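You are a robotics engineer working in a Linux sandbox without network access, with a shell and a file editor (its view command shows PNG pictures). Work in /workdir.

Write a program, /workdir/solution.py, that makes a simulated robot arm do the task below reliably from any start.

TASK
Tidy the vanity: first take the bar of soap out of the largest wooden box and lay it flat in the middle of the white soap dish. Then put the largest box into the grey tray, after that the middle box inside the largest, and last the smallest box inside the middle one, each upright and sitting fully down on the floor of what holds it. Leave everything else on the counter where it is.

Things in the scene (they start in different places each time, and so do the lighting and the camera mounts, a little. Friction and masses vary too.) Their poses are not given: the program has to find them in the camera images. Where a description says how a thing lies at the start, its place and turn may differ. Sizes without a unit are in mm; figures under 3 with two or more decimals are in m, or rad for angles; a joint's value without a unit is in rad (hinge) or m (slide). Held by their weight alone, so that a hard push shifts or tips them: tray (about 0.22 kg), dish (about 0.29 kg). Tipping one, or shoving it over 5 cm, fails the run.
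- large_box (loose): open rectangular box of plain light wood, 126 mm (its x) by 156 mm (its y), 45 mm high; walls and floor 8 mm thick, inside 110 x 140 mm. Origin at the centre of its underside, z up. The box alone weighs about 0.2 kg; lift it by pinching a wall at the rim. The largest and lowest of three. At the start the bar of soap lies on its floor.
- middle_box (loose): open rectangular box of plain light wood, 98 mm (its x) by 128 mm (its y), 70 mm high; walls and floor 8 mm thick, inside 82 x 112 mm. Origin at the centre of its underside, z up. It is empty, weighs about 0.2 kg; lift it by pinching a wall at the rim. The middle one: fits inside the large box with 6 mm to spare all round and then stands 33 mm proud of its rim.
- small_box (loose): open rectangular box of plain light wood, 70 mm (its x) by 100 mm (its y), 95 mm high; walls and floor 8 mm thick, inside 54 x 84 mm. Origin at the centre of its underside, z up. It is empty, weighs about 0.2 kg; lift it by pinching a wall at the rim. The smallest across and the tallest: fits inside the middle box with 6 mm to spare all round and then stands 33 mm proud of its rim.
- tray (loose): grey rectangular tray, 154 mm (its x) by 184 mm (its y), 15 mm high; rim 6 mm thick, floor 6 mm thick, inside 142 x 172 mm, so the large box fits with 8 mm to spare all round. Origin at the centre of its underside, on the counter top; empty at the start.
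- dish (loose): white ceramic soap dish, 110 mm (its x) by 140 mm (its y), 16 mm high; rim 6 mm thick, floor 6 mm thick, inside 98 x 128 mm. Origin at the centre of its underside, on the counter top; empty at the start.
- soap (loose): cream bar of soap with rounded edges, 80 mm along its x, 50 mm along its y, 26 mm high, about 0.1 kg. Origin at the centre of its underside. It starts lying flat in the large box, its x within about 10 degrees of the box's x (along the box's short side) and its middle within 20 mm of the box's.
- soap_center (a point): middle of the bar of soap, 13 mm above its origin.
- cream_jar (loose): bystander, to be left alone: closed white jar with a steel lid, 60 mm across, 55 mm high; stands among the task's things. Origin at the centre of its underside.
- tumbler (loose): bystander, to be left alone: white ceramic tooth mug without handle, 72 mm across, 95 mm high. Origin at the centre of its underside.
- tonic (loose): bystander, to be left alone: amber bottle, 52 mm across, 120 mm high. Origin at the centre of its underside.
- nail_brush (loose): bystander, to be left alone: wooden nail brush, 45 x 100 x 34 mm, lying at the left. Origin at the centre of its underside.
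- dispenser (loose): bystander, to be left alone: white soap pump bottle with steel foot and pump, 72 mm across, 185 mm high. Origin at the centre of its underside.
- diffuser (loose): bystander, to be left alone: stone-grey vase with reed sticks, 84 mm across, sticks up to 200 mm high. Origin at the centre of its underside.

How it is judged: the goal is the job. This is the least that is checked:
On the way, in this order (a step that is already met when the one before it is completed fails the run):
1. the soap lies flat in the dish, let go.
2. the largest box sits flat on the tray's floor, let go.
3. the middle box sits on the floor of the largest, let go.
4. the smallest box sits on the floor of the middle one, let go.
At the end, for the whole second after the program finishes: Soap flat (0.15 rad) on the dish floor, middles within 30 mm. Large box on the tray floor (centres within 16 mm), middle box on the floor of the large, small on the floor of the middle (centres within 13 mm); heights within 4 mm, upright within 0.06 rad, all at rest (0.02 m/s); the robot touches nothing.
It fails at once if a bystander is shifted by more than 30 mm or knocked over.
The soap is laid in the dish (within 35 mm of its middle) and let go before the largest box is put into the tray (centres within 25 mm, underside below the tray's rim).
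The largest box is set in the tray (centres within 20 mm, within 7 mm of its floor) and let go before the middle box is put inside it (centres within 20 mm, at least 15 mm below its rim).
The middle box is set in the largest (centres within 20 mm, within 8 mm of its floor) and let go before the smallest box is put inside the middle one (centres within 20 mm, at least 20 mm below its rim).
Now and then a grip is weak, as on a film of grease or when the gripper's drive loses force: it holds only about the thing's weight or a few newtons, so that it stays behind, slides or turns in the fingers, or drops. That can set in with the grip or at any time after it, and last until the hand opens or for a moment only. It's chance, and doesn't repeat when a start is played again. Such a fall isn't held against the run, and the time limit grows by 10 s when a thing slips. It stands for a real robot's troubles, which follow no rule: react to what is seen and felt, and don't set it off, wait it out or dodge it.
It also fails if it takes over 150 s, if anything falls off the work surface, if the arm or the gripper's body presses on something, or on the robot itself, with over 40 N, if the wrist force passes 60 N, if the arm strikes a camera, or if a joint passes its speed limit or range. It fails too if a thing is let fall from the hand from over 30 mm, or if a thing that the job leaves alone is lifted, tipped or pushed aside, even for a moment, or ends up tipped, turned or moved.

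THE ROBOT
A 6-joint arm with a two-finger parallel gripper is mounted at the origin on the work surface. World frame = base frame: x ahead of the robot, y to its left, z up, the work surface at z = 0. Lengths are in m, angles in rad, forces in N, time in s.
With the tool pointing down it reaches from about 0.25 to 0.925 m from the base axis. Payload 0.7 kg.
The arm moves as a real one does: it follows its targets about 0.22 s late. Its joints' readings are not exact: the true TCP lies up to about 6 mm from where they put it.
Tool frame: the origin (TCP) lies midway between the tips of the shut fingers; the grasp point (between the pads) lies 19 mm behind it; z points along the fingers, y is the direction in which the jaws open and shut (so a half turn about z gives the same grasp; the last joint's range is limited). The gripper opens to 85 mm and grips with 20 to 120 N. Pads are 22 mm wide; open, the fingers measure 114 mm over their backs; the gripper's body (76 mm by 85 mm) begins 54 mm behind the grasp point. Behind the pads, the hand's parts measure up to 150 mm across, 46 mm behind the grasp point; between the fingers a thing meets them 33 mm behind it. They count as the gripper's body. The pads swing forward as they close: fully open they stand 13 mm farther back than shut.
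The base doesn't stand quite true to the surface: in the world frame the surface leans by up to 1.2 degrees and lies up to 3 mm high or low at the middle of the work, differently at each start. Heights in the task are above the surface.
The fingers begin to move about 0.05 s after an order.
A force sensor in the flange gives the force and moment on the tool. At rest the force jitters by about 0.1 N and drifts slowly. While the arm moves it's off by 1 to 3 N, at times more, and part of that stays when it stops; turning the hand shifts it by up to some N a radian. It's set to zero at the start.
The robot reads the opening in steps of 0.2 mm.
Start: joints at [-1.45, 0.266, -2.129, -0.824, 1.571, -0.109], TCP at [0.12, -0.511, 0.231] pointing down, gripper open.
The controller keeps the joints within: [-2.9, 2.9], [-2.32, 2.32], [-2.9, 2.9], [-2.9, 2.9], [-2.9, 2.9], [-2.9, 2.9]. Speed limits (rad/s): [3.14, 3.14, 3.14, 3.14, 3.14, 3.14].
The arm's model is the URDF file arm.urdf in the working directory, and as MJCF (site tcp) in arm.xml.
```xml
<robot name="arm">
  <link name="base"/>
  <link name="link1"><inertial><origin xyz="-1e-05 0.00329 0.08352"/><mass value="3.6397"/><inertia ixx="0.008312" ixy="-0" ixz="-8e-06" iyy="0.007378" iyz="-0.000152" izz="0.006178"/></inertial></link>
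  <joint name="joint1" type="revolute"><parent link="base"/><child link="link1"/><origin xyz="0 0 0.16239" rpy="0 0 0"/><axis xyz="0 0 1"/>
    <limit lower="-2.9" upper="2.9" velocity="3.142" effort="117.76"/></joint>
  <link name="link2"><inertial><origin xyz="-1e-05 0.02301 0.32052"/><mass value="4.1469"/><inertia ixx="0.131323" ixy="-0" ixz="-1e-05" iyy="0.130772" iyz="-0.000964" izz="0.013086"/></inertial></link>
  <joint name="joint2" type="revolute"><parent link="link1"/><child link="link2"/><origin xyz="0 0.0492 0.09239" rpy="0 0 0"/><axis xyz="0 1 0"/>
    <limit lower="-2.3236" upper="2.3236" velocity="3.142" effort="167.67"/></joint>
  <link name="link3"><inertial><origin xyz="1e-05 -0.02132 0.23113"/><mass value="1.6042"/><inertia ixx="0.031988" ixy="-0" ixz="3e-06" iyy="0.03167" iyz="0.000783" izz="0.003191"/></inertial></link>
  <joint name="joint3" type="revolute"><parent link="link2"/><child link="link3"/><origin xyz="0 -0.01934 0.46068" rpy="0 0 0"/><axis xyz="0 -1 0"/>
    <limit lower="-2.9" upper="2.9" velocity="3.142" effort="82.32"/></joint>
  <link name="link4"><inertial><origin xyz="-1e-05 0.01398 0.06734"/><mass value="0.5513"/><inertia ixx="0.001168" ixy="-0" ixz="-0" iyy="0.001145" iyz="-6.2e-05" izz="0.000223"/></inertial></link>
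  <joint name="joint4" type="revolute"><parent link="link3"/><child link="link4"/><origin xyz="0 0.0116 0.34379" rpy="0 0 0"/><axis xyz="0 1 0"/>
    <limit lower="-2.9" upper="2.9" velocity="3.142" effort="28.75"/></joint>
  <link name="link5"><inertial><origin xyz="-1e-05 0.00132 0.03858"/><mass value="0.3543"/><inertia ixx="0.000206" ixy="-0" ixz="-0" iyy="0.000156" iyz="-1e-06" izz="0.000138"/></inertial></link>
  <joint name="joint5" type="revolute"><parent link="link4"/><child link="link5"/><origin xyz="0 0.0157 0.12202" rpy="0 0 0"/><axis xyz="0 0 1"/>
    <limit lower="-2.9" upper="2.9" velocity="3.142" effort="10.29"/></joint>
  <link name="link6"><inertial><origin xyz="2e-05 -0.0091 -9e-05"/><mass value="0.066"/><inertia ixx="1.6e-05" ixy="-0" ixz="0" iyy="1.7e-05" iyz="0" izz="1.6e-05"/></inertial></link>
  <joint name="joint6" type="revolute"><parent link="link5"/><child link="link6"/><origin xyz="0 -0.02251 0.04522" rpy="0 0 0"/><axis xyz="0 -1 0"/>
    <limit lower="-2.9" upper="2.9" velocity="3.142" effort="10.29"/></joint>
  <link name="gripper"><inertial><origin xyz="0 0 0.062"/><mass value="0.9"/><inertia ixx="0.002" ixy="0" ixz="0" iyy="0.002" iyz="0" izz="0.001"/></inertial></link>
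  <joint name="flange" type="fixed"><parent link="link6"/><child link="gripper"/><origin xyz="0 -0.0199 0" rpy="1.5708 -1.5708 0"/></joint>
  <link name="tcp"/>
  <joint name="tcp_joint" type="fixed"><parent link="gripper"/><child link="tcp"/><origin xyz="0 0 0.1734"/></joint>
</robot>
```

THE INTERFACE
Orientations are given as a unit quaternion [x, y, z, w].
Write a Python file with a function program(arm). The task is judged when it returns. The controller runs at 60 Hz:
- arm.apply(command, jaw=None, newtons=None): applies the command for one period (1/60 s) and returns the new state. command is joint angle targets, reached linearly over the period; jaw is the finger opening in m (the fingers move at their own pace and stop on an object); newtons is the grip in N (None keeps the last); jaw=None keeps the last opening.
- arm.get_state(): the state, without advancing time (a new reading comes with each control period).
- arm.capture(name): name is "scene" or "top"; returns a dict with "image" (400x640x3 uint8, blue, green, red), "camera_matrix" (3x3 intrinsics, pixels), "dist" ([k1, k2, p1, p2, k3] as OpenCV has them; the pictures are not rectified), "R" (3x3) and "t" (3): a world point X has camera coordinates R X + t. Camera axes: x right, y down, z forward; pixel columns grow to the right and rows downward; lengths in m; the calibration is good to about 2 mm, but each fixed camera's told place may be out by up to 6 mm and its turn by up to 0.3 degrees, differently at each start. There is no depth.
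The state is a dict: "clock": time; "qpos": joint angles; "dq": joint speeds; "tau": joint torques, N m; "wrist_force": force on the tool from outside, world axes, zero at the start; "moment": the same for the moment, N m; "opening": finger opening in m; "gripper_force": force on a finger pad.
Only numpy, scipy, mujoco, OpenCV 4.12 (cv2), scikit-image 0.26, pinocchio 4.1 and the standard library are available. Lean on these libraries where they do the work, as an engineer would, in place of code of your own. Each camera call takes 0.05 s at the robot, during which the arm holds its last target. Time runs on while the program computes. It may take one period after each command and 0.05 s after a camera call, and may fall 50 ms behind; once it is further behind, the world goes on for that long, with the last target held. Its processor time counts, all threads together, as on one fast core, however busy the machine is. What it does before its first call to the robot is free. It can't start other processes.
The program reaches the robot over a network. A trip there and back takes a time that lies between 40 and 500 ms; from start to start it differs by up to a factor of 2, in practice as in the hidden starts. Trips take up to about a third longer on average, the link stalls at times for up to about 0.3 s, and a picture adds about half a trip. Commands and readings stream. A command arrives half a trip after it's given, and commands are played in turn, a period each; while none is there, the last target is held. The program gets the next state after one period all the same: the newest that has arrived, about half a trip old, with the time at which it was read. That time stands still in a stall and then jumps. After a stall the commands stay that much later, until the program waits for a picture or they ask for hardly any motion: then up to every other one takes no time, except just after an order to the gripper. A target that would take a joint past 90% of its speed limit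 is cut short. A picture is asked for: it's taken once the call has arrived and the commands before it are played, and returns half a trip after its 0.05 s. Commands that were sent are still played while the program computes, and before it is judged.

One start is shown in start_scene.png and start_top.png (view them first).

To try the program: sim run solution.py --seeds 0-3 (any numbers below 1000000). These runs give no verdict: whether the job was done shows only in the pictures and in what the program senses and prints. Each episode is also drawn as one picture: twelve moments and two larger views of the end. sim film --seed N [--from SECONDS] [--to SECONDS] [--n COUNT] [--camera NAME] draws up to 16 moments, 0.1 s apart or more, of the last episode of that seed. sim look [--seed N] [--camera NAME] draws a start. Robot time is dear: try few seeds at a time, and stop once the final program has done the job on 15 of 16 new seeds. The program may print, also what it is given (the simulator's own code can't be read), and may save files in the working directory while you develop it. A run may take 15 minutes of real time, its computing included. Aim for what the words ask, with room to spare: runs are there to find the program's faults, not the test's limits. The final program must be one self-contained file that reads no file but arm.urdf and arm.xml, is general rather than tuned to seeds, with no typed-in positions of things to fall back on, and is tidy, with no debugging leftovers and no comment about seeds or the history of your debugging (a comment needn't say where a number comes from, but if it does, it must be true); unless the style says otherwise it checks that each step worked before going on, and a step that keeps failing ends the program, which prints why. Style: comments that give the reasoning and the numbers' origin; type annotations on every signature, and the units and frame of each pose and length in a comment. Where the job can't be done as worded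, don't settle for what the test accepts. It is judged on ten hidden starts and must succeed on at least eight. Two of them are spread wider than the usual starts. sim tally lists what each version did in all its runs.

View /workdir/start_scene.png

View /workdir/start_top.png

```bash
cd /workdir; ls -la; cat arm.xml; sim --help; nproc; which python python3; python3 --version
```

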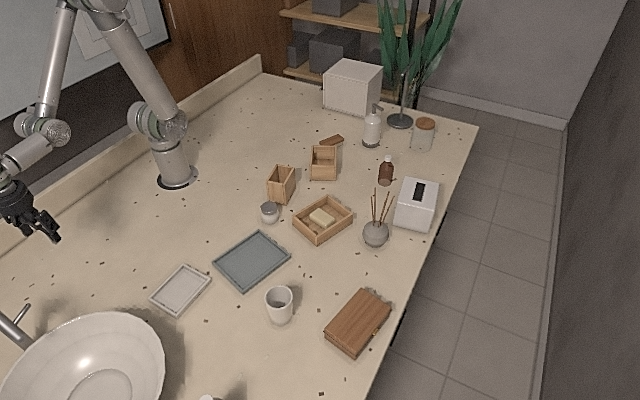

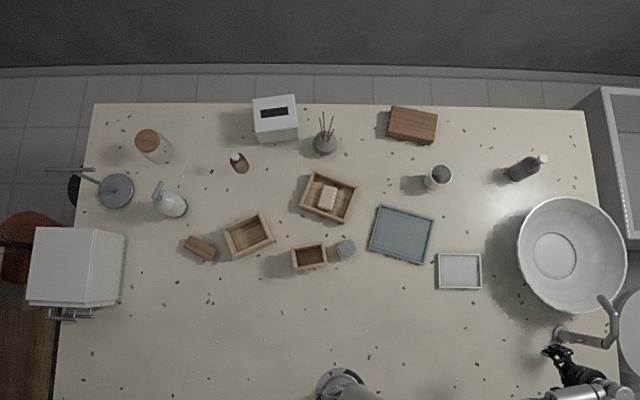

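```text
total 756
drwxr-xr-x  3 agent agent   4096 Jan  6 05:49 .
drwxr-xr-x 23 root  root    4096 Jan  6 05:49 ..
-rw-r--r--  1 agent agent   3029 Jan  1  1970 arm.urdf
-rw-r--r--  1 agent agent   2070 Jan  1  1970 arm.xml
drwxr-xr-x  2 agent agent   4096 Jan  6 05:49 pics
-rw-r--r--  1 agent agent 399637 Jan  1  1970 start_scene.png
-rw-r--r--  1 agent agent 349472 Jan  1  1970 start_top.png
<mujoco model="arm">
  <compiler angle="radian" eulerseq="XYZ"/>
  <worldbody>
    <body name="link1" pos="0 0 0.16239" euler="0 0 0">
      <joint name="joint1" axis="0 0 1" range="-2.9 2.9" armature="2.61"/>
      <inertial pos="-1e-05 0.00329 0.08352" mass="3.6397" fullinertia="0.008312 0.007378 0.006178 -0 -8e-06 -0.000152"/>
      <body name="link2" pos="0 0.0492 0.09239" euler="0 0 0">
        <joint name="joint2" axis="0 1 0" range="-2.3236 2.3236" armature="4.22"/>
        <inertial pos="-1e-05 0.02301 0.32052" mass="4.1469" fullinertia="0.131323 0.130772 0.013086 -0 -1e-05 -0.000964"/>
        <body name="link3" pos="0 -0.01934 0.46068" euler="0 0 0">
          <joint name="joint3" axis="0 -1 0" range="-2.9 2.9" armature="0.944"/>
          <inertial pos="1e-05 -0.02132 0.23113" mass="1.6042" fullinertia="0.031988 0.03167 0.003191 -0 3e-06 0.000783"/>
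          <body name="link4" pos="0 0.0116 0.34379" euler="0 0 0">
            <joint name="joint4" axis="0 1 0" range="-2.9 2.9" armature="0.153"/>
            <inertial pos="-1e-05 0.01398 0.06734" mass="0.5513" fullinertia="0.001168 0.001145 0.000223 -0 -0 -6.2e-05"/>
            <body name="link5" pos="0 0.0157 0.12202" euler="0 0 0">
              <joint name="joint5" axis="0 0 1" range="-2.9 2.9" armature="0.0351"/>
              <inertial pos="-1e-05 0.00132 0.03858" mass="0.3543" fullinertia="0.000206 0.000156 0.000138 -0 -0 -1e-06"/>
              <body name="link6" pos="0 -0.02251 0.04522" euler="0 0 0">
                <joint name="joint6" axis="0 -1 0" range="-2.9 2.9" armature="0.0277"/>
                <inertial pos="2e-05 -0.0091 -9e-05" mass="0.066" fullinertia="1.6e-05 1.7e-05 1.6e-05 -0 0 0"/>
                <body name="gripper" pos="0 -0.0199 0" euler="1.5708 -1.5708 0">
                  <inertial pos="0 0 0.062" mass="0.9" diaginertia="0.002 0.002 0.001"/>
                  <site name="tcp" pos="0 0 0.1734"/>
                </body>
              </body>
            </body>
          </body>
        </body>
      </body>
    </body>
  </worldbody>
</mujoco>usage: sim [-h] {run,look,film,tally} ...

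positional arguments:
  {run,look,film,tally}

options:
  -h, --help            show this help message and exit
4
/bin/python
/bin/python3
Python 3.13.15
```

```bash
cd /workdir; for c in run look film tally; do sim $c --help; done; ls pics; sim tally; python -c "import mujoco,scipy,numpy,cv2;print(mujoco.__version__,scipy.__version__,numpy.__version__,cv2.__version__)"; pip list 2>/dev/null
```

```bash
cd /workdir; python -c "
import cv2
for n,(x0,y0,x1,y1) in dict(top=(170,130,500,310),scene=(130,120,440,340)).items():
    im=cv2.imread(f'start_{n}.png')[y0:y1,x0:x1]
    cv2.imwrite(f'/tmp/z_{n}.png',cv2.resize(im,None,fx=4.5,fy=4.5,interpolation=cv2.INTER_CUBIC))
"
```

View /tmp/z_top.png

View /tmp/z_scene.png

```text
usage: sim run [-h] [--seeds SEEDS] [--film] program

positional arguments:
  program

options:
  -h, --help     show this help message and exit
  --seeds SEEDS
  --film
usage: sim look [-h] [--seed SEED] [--camera CAMERA]

options:
  -h, --help       show this help message and exit
  --seed SEED
  --camera CAMERA
usage: sim film [-h] [--seed SEED] [--from START] [--to STOP] [--n N]
                [--camera CAMERA]

options:
  -h, --help       show this help message and exit
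  --seed SEED
  --from START
  --to STOP
  --n N
  --camera CAMERA
usage: sim tally [-h] [program]

positional arguments:
  program

options:
  -h, --help  show this help message and exit
no runs yet
3.10.0 1.16.1 2.3.5 4.12.0
```

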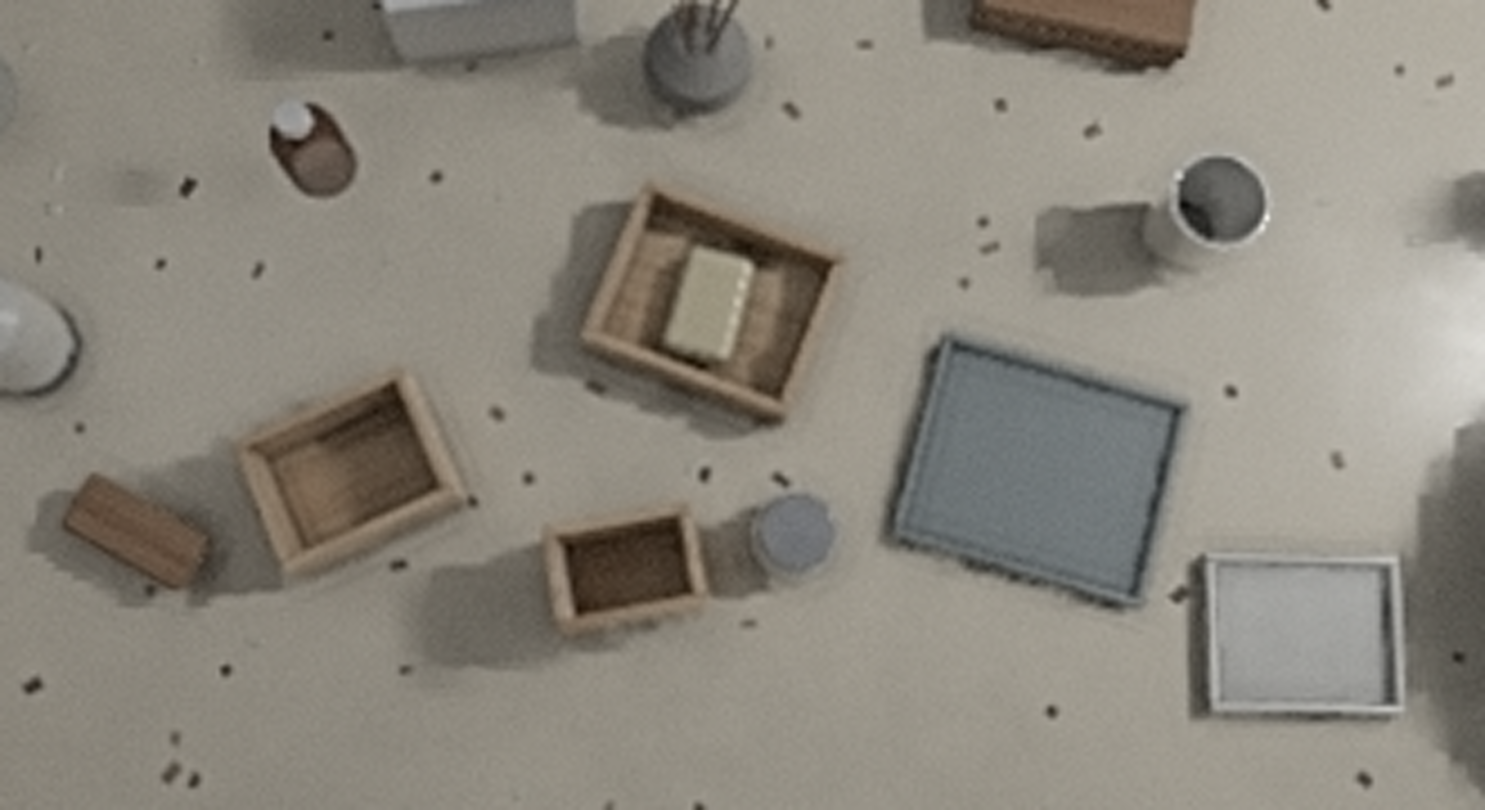

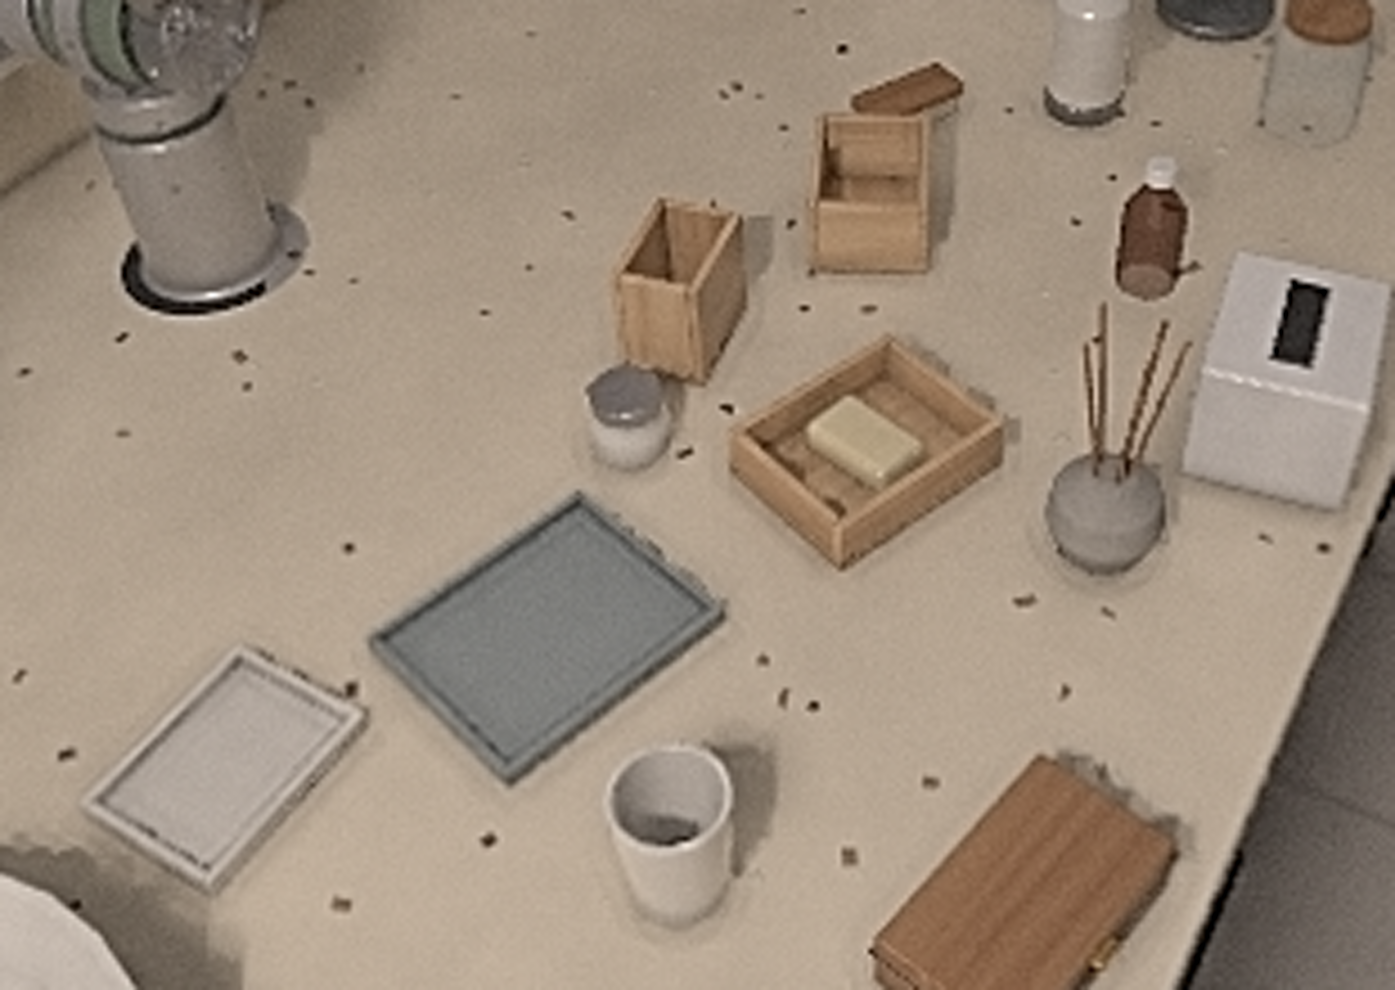

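```bash
cd /workdir; time sim look --seed 1 --camera top; for s in 2 3 4 5 6 7 8; do sim look --seed $s --camera top; done; sim look --seed 1; sim look --seed 1 --camera foo; ls pics
```

```text
picture: /workdir/pics/look_1.png
picture: /workdir/pics/look_2.png
picture: /workdir/pics/look_3.png
picture: /workdir/pics/look_4.png
picture: /workdir/pics/look_5.png
picture: /workdir/pics/look_6.png
picture: /workdir/pics/look_7.png
picture: /workdir/pics/look_8.png
picture: /workdir/pics/look_9.png
look_1.png
look_2.png
look_3.png
look_4.png
look_5.png
look_6.png
look_7.png
look_8.png
look_9.png

real	0m3.271s
user	0m0.027s
sys	0m0.015s
refused: cameras: scene, top
```

```bash
cd /workdir; python -c "
import cv2,numpy as np
ims=[cv2.imread(f'pics/look_{i}.png') for i in range(1,10)]
print([i.shape for i in ims])
ims=[cv2.resize(i,(640,400)) for i in ims]
cv2.imwrite('/tmp/m.png',np.vstack([np.hstack(ims[i:i+3]) for i in (0,3,6)]))
"
```

View /tmp/m.png

```text
[(400, 640, 3), (400, 640, 3), (400, 640, 3), (400, 640, 3), (400, 640, 3), (400, 640, 3), (400, 640, 3), (400, 640, 3), (400, 640, 3)]
```

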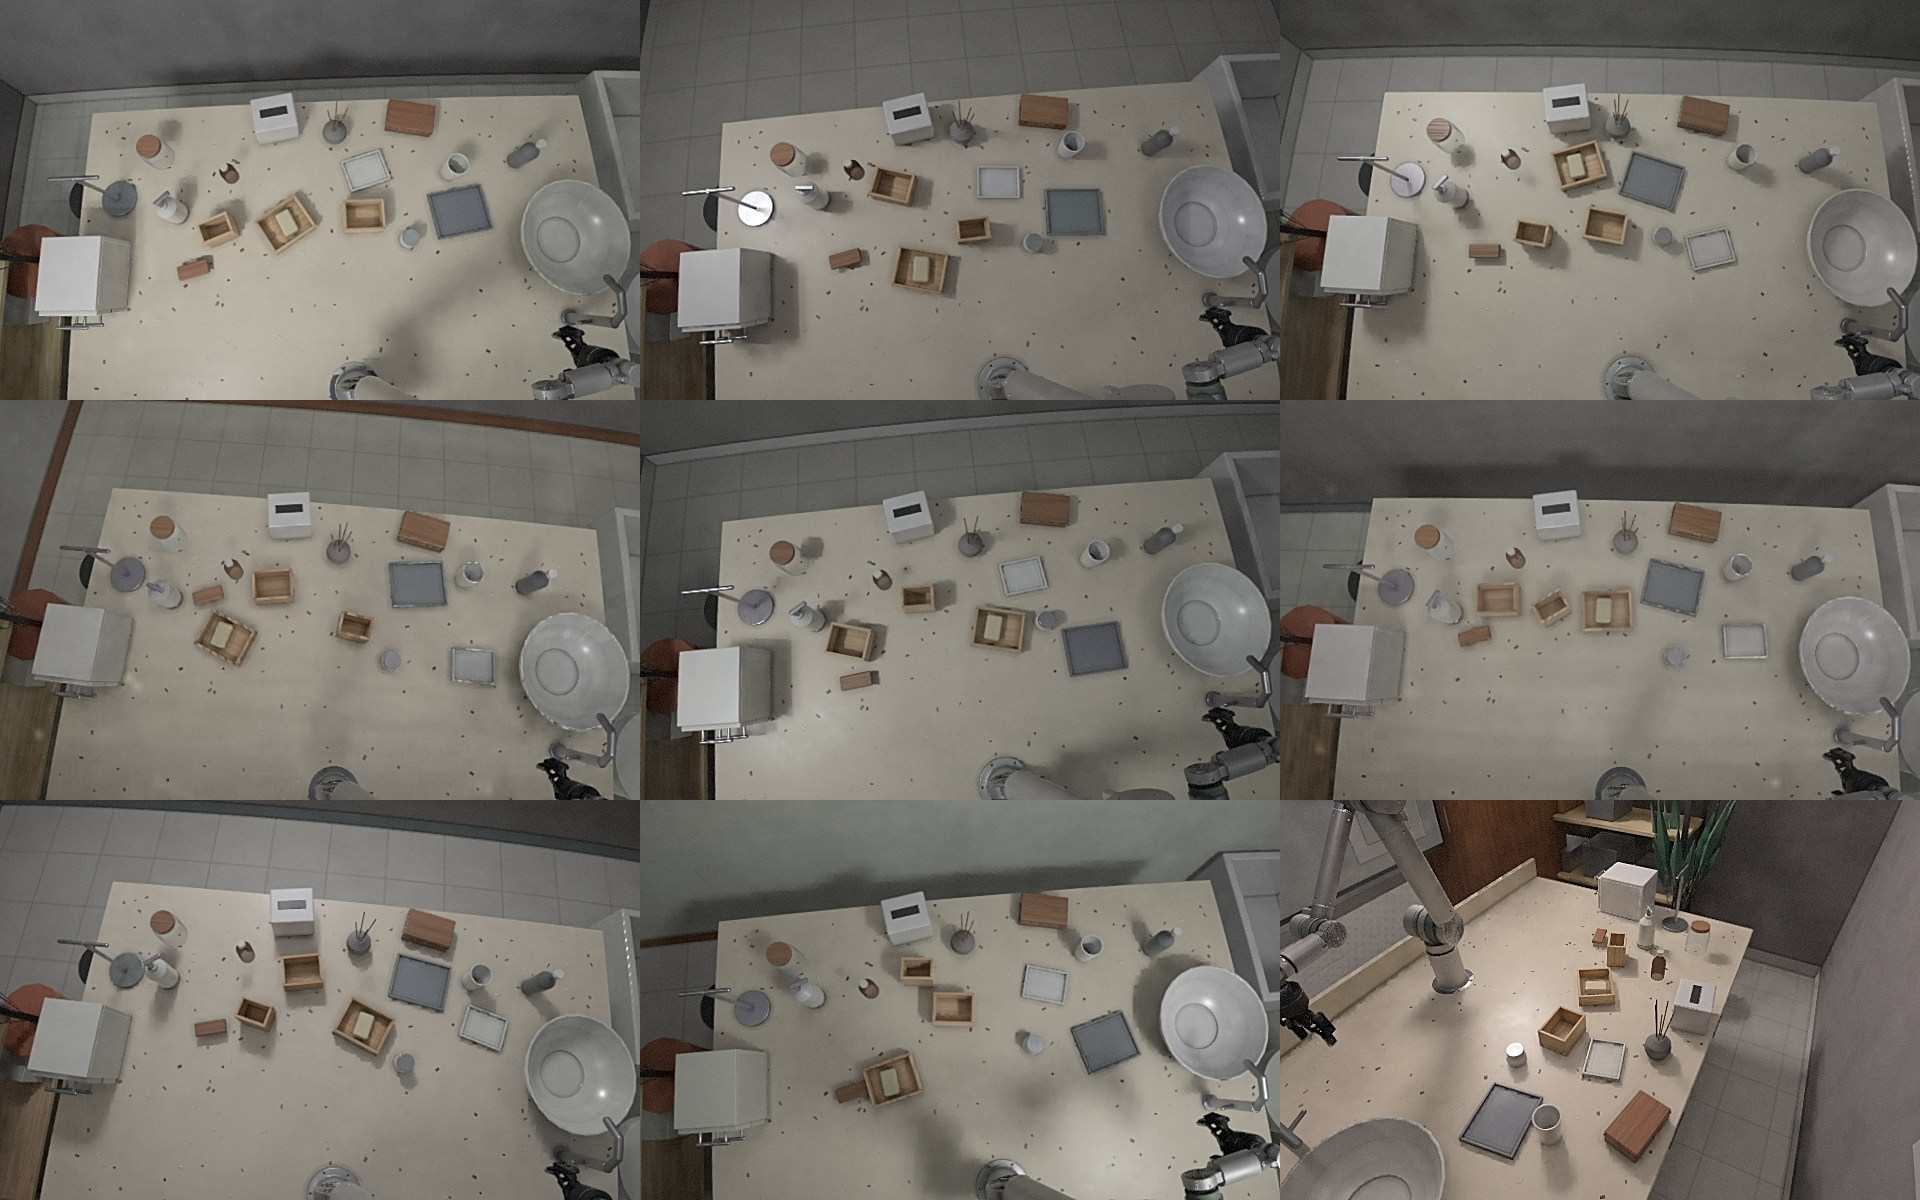

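```bash
mkdir -p /workdir/dev/data; cd /workdir; cat > dev/grab.py <<'E'
import pickle, time, os, numpy as np
def program(arm):
    s=arm.get_state(); t0=s['clock']
    c={n:arm.capture(n) for n in ('top','scene')}
    s2=arm.get_state()
    n=len(os.listdir('dev/data'))
    fn=f'dev/data/start_{time.time_ns()}.pkl'
    pickle.dump(dict(c=c,s=s),open(fn,'wb'))
    np.set_printoptions(precision=4,suppress=True,linewidth=200)
    print(fn,t0,s2['clock'])
    for n,k in c.items(): print(n,-k['R'].T@k['t'],k['R'][2],k['camera_matrix'].ravel()[[0,2,4,5]],k['dist'],list(k))
E
time sim run dev/grab.py --seeds 0-11; ls dev/data pics
```

```text
seed 0: ran (2.61 s)
  peaks (forces smoothed over 0.04 s; joint_speed as a share of its limit): {'wrist_N': 0.02, 'joint_speed': 0.0}
  printed:
    dev/data/start_1799214702162738870.pkl 0.0 1.0917
    top [0.3407 0.0751 1.1638] [ 0.2173  0.0077 -0.9761] [365.1577 316.8572 365.1577 196.1285] [-0.0702  0.      0.      0.      0.    ] ['image', 'camera_matrix', 'dist', 'R', 't']
    scene [ 0.9909 -0.7089  0.9421] [-0.3245  0.6328 -0.703 ] [376.4857 320.5156 376.4857 203.383 ] [-0.0528  0.      0.      0.      0.    ] ['image', 'camera_matrix', 'dist', 'R', 't']
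seed 1: ran (2.97 s)
  peaks (forces smoothed over 0.04 s; joint_speed as a share of its limit): {'wrist_N': 0.02, 'joint_speed': 0.0}
  printed:
    dev/data/start_1799214701119018219.pkl 0.0 1.3083
    top [0.3424 0.0999 1.1863] [ 0.2091 -0.0004 -0.9779] [365.1577 316.8572 365.1577 196.1285] [-0.0702  0.      0.      0.      0.    ] ['image', 'camera_matrix', 'dist', 'R', 't']
    scene [ 1.0084 -0.7188  0.9039] [-0.3384  0.6496 -0.6808] [376.4857 320.5156 376.4857 203.383 ] [-0.0528  0.      0.      0.      0.    ] ['image', 'camera_matrix', 'dist', 'R', 't']
seed 2: ran (2.27 s)
  peaks (forces smoothed over 0.04 s; joint_speed as a share of its limit): {'wrist_N': 0.02, 'joint_speed': 0.0}
  printed:
    dev/data/start_1799214700911238829.pkl 0.0 0.825
    top [0.33   0.0991 1.1862] [ 0.2242 -0.0111 -0.9745] [365.1577 316.8572 365.1577 196.1285] [-0.0702  0.      0.      0.      0.    ] ['image', 'camera_matrix', 'dist', 'R', 't']
    scene [ 1.0066 -0.7051  0.9241] [-0.3304  0.6283 -0.7043] [376.4857 320.5156 376.4857 203.383 ] [-0.0528  0.      0.      0.      0.    ] ['image', 'camera_matrix', 'dist', 'R', 't']
seed 3: ran (2.94 s)
  peaks (forces smoothed over 0.04 s; joint_speed as a share of its limit): {'wrist_N': 0.02, 'joint_speed': 0.0}
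  printed:
    dev/data/start_1799214701038025738.pkl 0.0 1.35
    top [0.3237 0.092  1.1812] [ 0.2106  0.0158 -0.9775] [365.1577 316.8572 365.1577 196.1285] [-0.0702  0.      0.      0.      0.    ] ['image', 'camera_matrix', 'dist', 'R', 't']
    scene [ 0.9905 -0.713   0.9368] [-0.3167  0.6263 -0.7124] [376.4857 320.5156 376.4857 203.383 ] [-0.0528  0.      0.      0.      0.    ] ['image', 'camera_matrix', 'dist', 'R', 't']
seed 4: ran (2.79 s)
  peaks (forces smoothed over 0.04 s; joint_speed as a share of its limit): {'wrist_N': 0.02, 'joint_speed': 0.0}
  printed:
    dev/data/start_1799214706456822241.pkl 0.0 1.275
    top [0.3378 0.0897 1.1916] [ 0.2143  0.0117 -0.9767] [365.1577 316.8572 365.1577 196.1285] [-0.0702  0.      0.      0.      0.    ] ['image', 'camera_matrix', 'dist', 'R', 't']
    scene [ 1.0176 -0.6793  0.9358] [-0.3567  0.6248 -0.6946] [376.4857 320.5156 376.4857 203.383 ] [-0.0528  0.      0.      0.      0.    ] ['image', 'camera_matrix', 'dist', 'R', 't']
seed 5: ran (2.85 s)
  peaks (forces smoothed over 0.04 s; joint_speed as a share of its limit): {'wrist_N': 0.02, 'joint_speed': 0.0}
  printed:
    dev/data/start_1799214706349680286.pkl 0.0 1.3083
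    top [0.3332 0.0903 1.1726] [ 0.2135 -0.0025 -0.9769] [365.1577 316.8572 365.1577 196.1285] [-0.0702  0.      0.      0.      0.    ] ['image', 'camera_matrix', 'dist', 'R', 't']
    scene [ 0.9972 -0.7265  0.9193] [-0.3195  0.6492 -0.6903] [376.4857 320.5156 376.4857 203.383 ] [-0.0528  0.      0.      0.      0.    ] ['image', 'camera_matrix', 'dist', 'R', 't']
seed 6: ran (2.55 s)
  peaks (forces smoothed over 0.04 s; joint_speed as a share of its limit): {'wrist_N': 0.02, 'joint_speed': 0.0}
  printed:
    dev/data/start_1799214706444988324.pkl 0.0 0.95
    top [0.3767 0.0804 1.1811] [ 0.188   0.0022 -0.9822] [365.1577 316.8572 365.1577 196.1285] [-0.0702  0.      0.      0.      0.    ] ['image', 'camera_matrix', 'dist', 'R', 't']
    scene [ 1.0056 -0.7074  0.9347] [-0.3342  0.6373 -0.6944] [376.4857 320.5156 376.4857 203.383 ] [-0.0528  0.      0.      0.      0.    ] ['image', 'camera_matrix', 'dist', 'R', 't']
seed 7: ran (2.47 s)
  peaks (forces smoothed over 0.04 s; joint_speed as a share of its limit): {'wrist_N': 0.01, 'joint_speed': 0.0}
  printed:
    dev/data/start_1799214707221852003.pkl 0.0 1.0
    top [0.3086 0.0703 1.1649] [ 0.2391  0.0328 -0.9704] [365.1577 316.8572 365.1577 196.1285] [-0.0702  0.      0.      0.      0.    ] ['image', 'camera_matrix', 'dist', 'R', 't']
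    scene [ 0.9763 -0.7302  0.9013] [-0.3127  0.6528 -0.69  ] [376.4857 320.5156 376.4857 203.383 ] [-0.0528  0.      0.      0.      0.    ] ['image', 'camera_matrix', 'dist', 'R', 't']
seed 8: ran (2.88 s)
  peaks (forces smoothed over 0.04 s; joint_speed as a share of its limit): {'wrist_N': 0.02, 'joint_speed': 0.0}
  printed:
    dev/data/start_1799214711848124082.pkl 0.0 1.3167
    top [0.3629 0.1091 1.1794] [ 0.1951 -0.0268 -0.9804] [365.1577 316.8572 365.1577 196.1285] [-0.0702  0.      0.      0.      0.    ] ['image', 'camera_matrix', 'dist', 'R', 't']
    scene [ 1.0302 -0.6976  0.9071] [-0.3639  0.6273 -0.6886] [376.4857 320.5156 376.4857 203.383 ] [-0.0528  0.      0.      0.      0.    ] ['image', 'camera_matrix', 'dist', 'R', 't']
seed 9: ran (2.71 s)
  peaks (forces smoothed over 0.04 s; joint_speed as a share of its limit): {'wrist_N': 0.03, 'joint_speed': 0.0}
  printed:
    dev/data/start_1799214712805493425.pkl 0.0 1.2167
    top [0.3491 0.1064 1.1894] [ 0.2127 -0.0121 -0.977 ] [365.1577 316.8572 365.1577 196.1285] [-0.0702  0.      0.      0.      0.    ] ['image', 'camera_matrix', 'dist', 'R', 't']
    scene [ 1.0105 -0.6848  0.9203] [-0.3333  0.6403 -0.6921] [376.4857 320.5156 376.4857 203.383 ] [-0.0528  0.      0.      0.      0.    ] ['image', 'camera_matrix', 'dist', 'R', 't']
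seed 10: ran (2.73 s)
  peaks (forces smoothed over 0.04 s; joint_speed as a share of its limit): {'wrist_N': 0.02, 'joint_speed': 0.0}
  printed:
    dev/data/start_1799214712993637577.pkl 0.0 1.1917
    top [0.3758 0.0799 1.1969] [ 0.1653  0.0007 -0.9862] [365.1577 316.8572 365.1577 196.1285] [-0.0702  0.      0.      0.      0.    ] ['image', 'camera_matrix', 'dist', 'R', 't']
    scene [ 1.0063 -0.7005  0.9224] [-0.3166  0.6384 -0.7016] [376.4857 320.5156 376.4857 203.383 ] [-0.0528  0.      0.      0.      0.    ] ['image', 'camera_matrix', 'dist', 'R', 't']
seed 11: ran (2.96 s)
  peaks (forces smoothed over 0.04 s; joint_speed as a share of its limit): {'wrist_N': 0.02, 'joint_speed': 0.0}
  printed:
    dev/data/start_1799214714044844224.pkl 0.0 1.3167
    top [0.3205 0.0983 1.1881] [ 0.2235  0.0072 -0.9747] [365.1577 316.8572 365.1577 196.1285] [-0.0702  0.      0.      0.      0.    ] ['image', 'camera_matrix', 'dist', 'R', 't']
    scene [ 0.978  -0.6758  0.939 ] [-0.3304  0.6125 -0.7181] [376.4857 320.5156 376.4857 203.383 ] [-0.0528  0.      0.      0.      0.    ] ['image', 'camera_matrix', 'dist', 'R', 't']
12 run
dev/data:
start_1799214700911238829.pkl
start_1799214701038025738.pkl
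start_1799214701119018219.pkl
start_1799214702162738870.pkl
start_1799214706349680286.pkl
start_1799214706444988324.pkl
start_1799214706456822241.pkl
start_1799214707221852003.pkl
start_1799214711848124082.pkl
start_1799214712805493425.pkl
start_1799214712993637577.pkl
start_1799214714044844224.pkl

pics:
look_1.png
look_2.png
look_3.png
look_4.png
look_5.png
look_6.png
look_7.png
look_8.png
look_9.png

real	0m18.540s
user	0m0.040s
sys	0m0.010s
```

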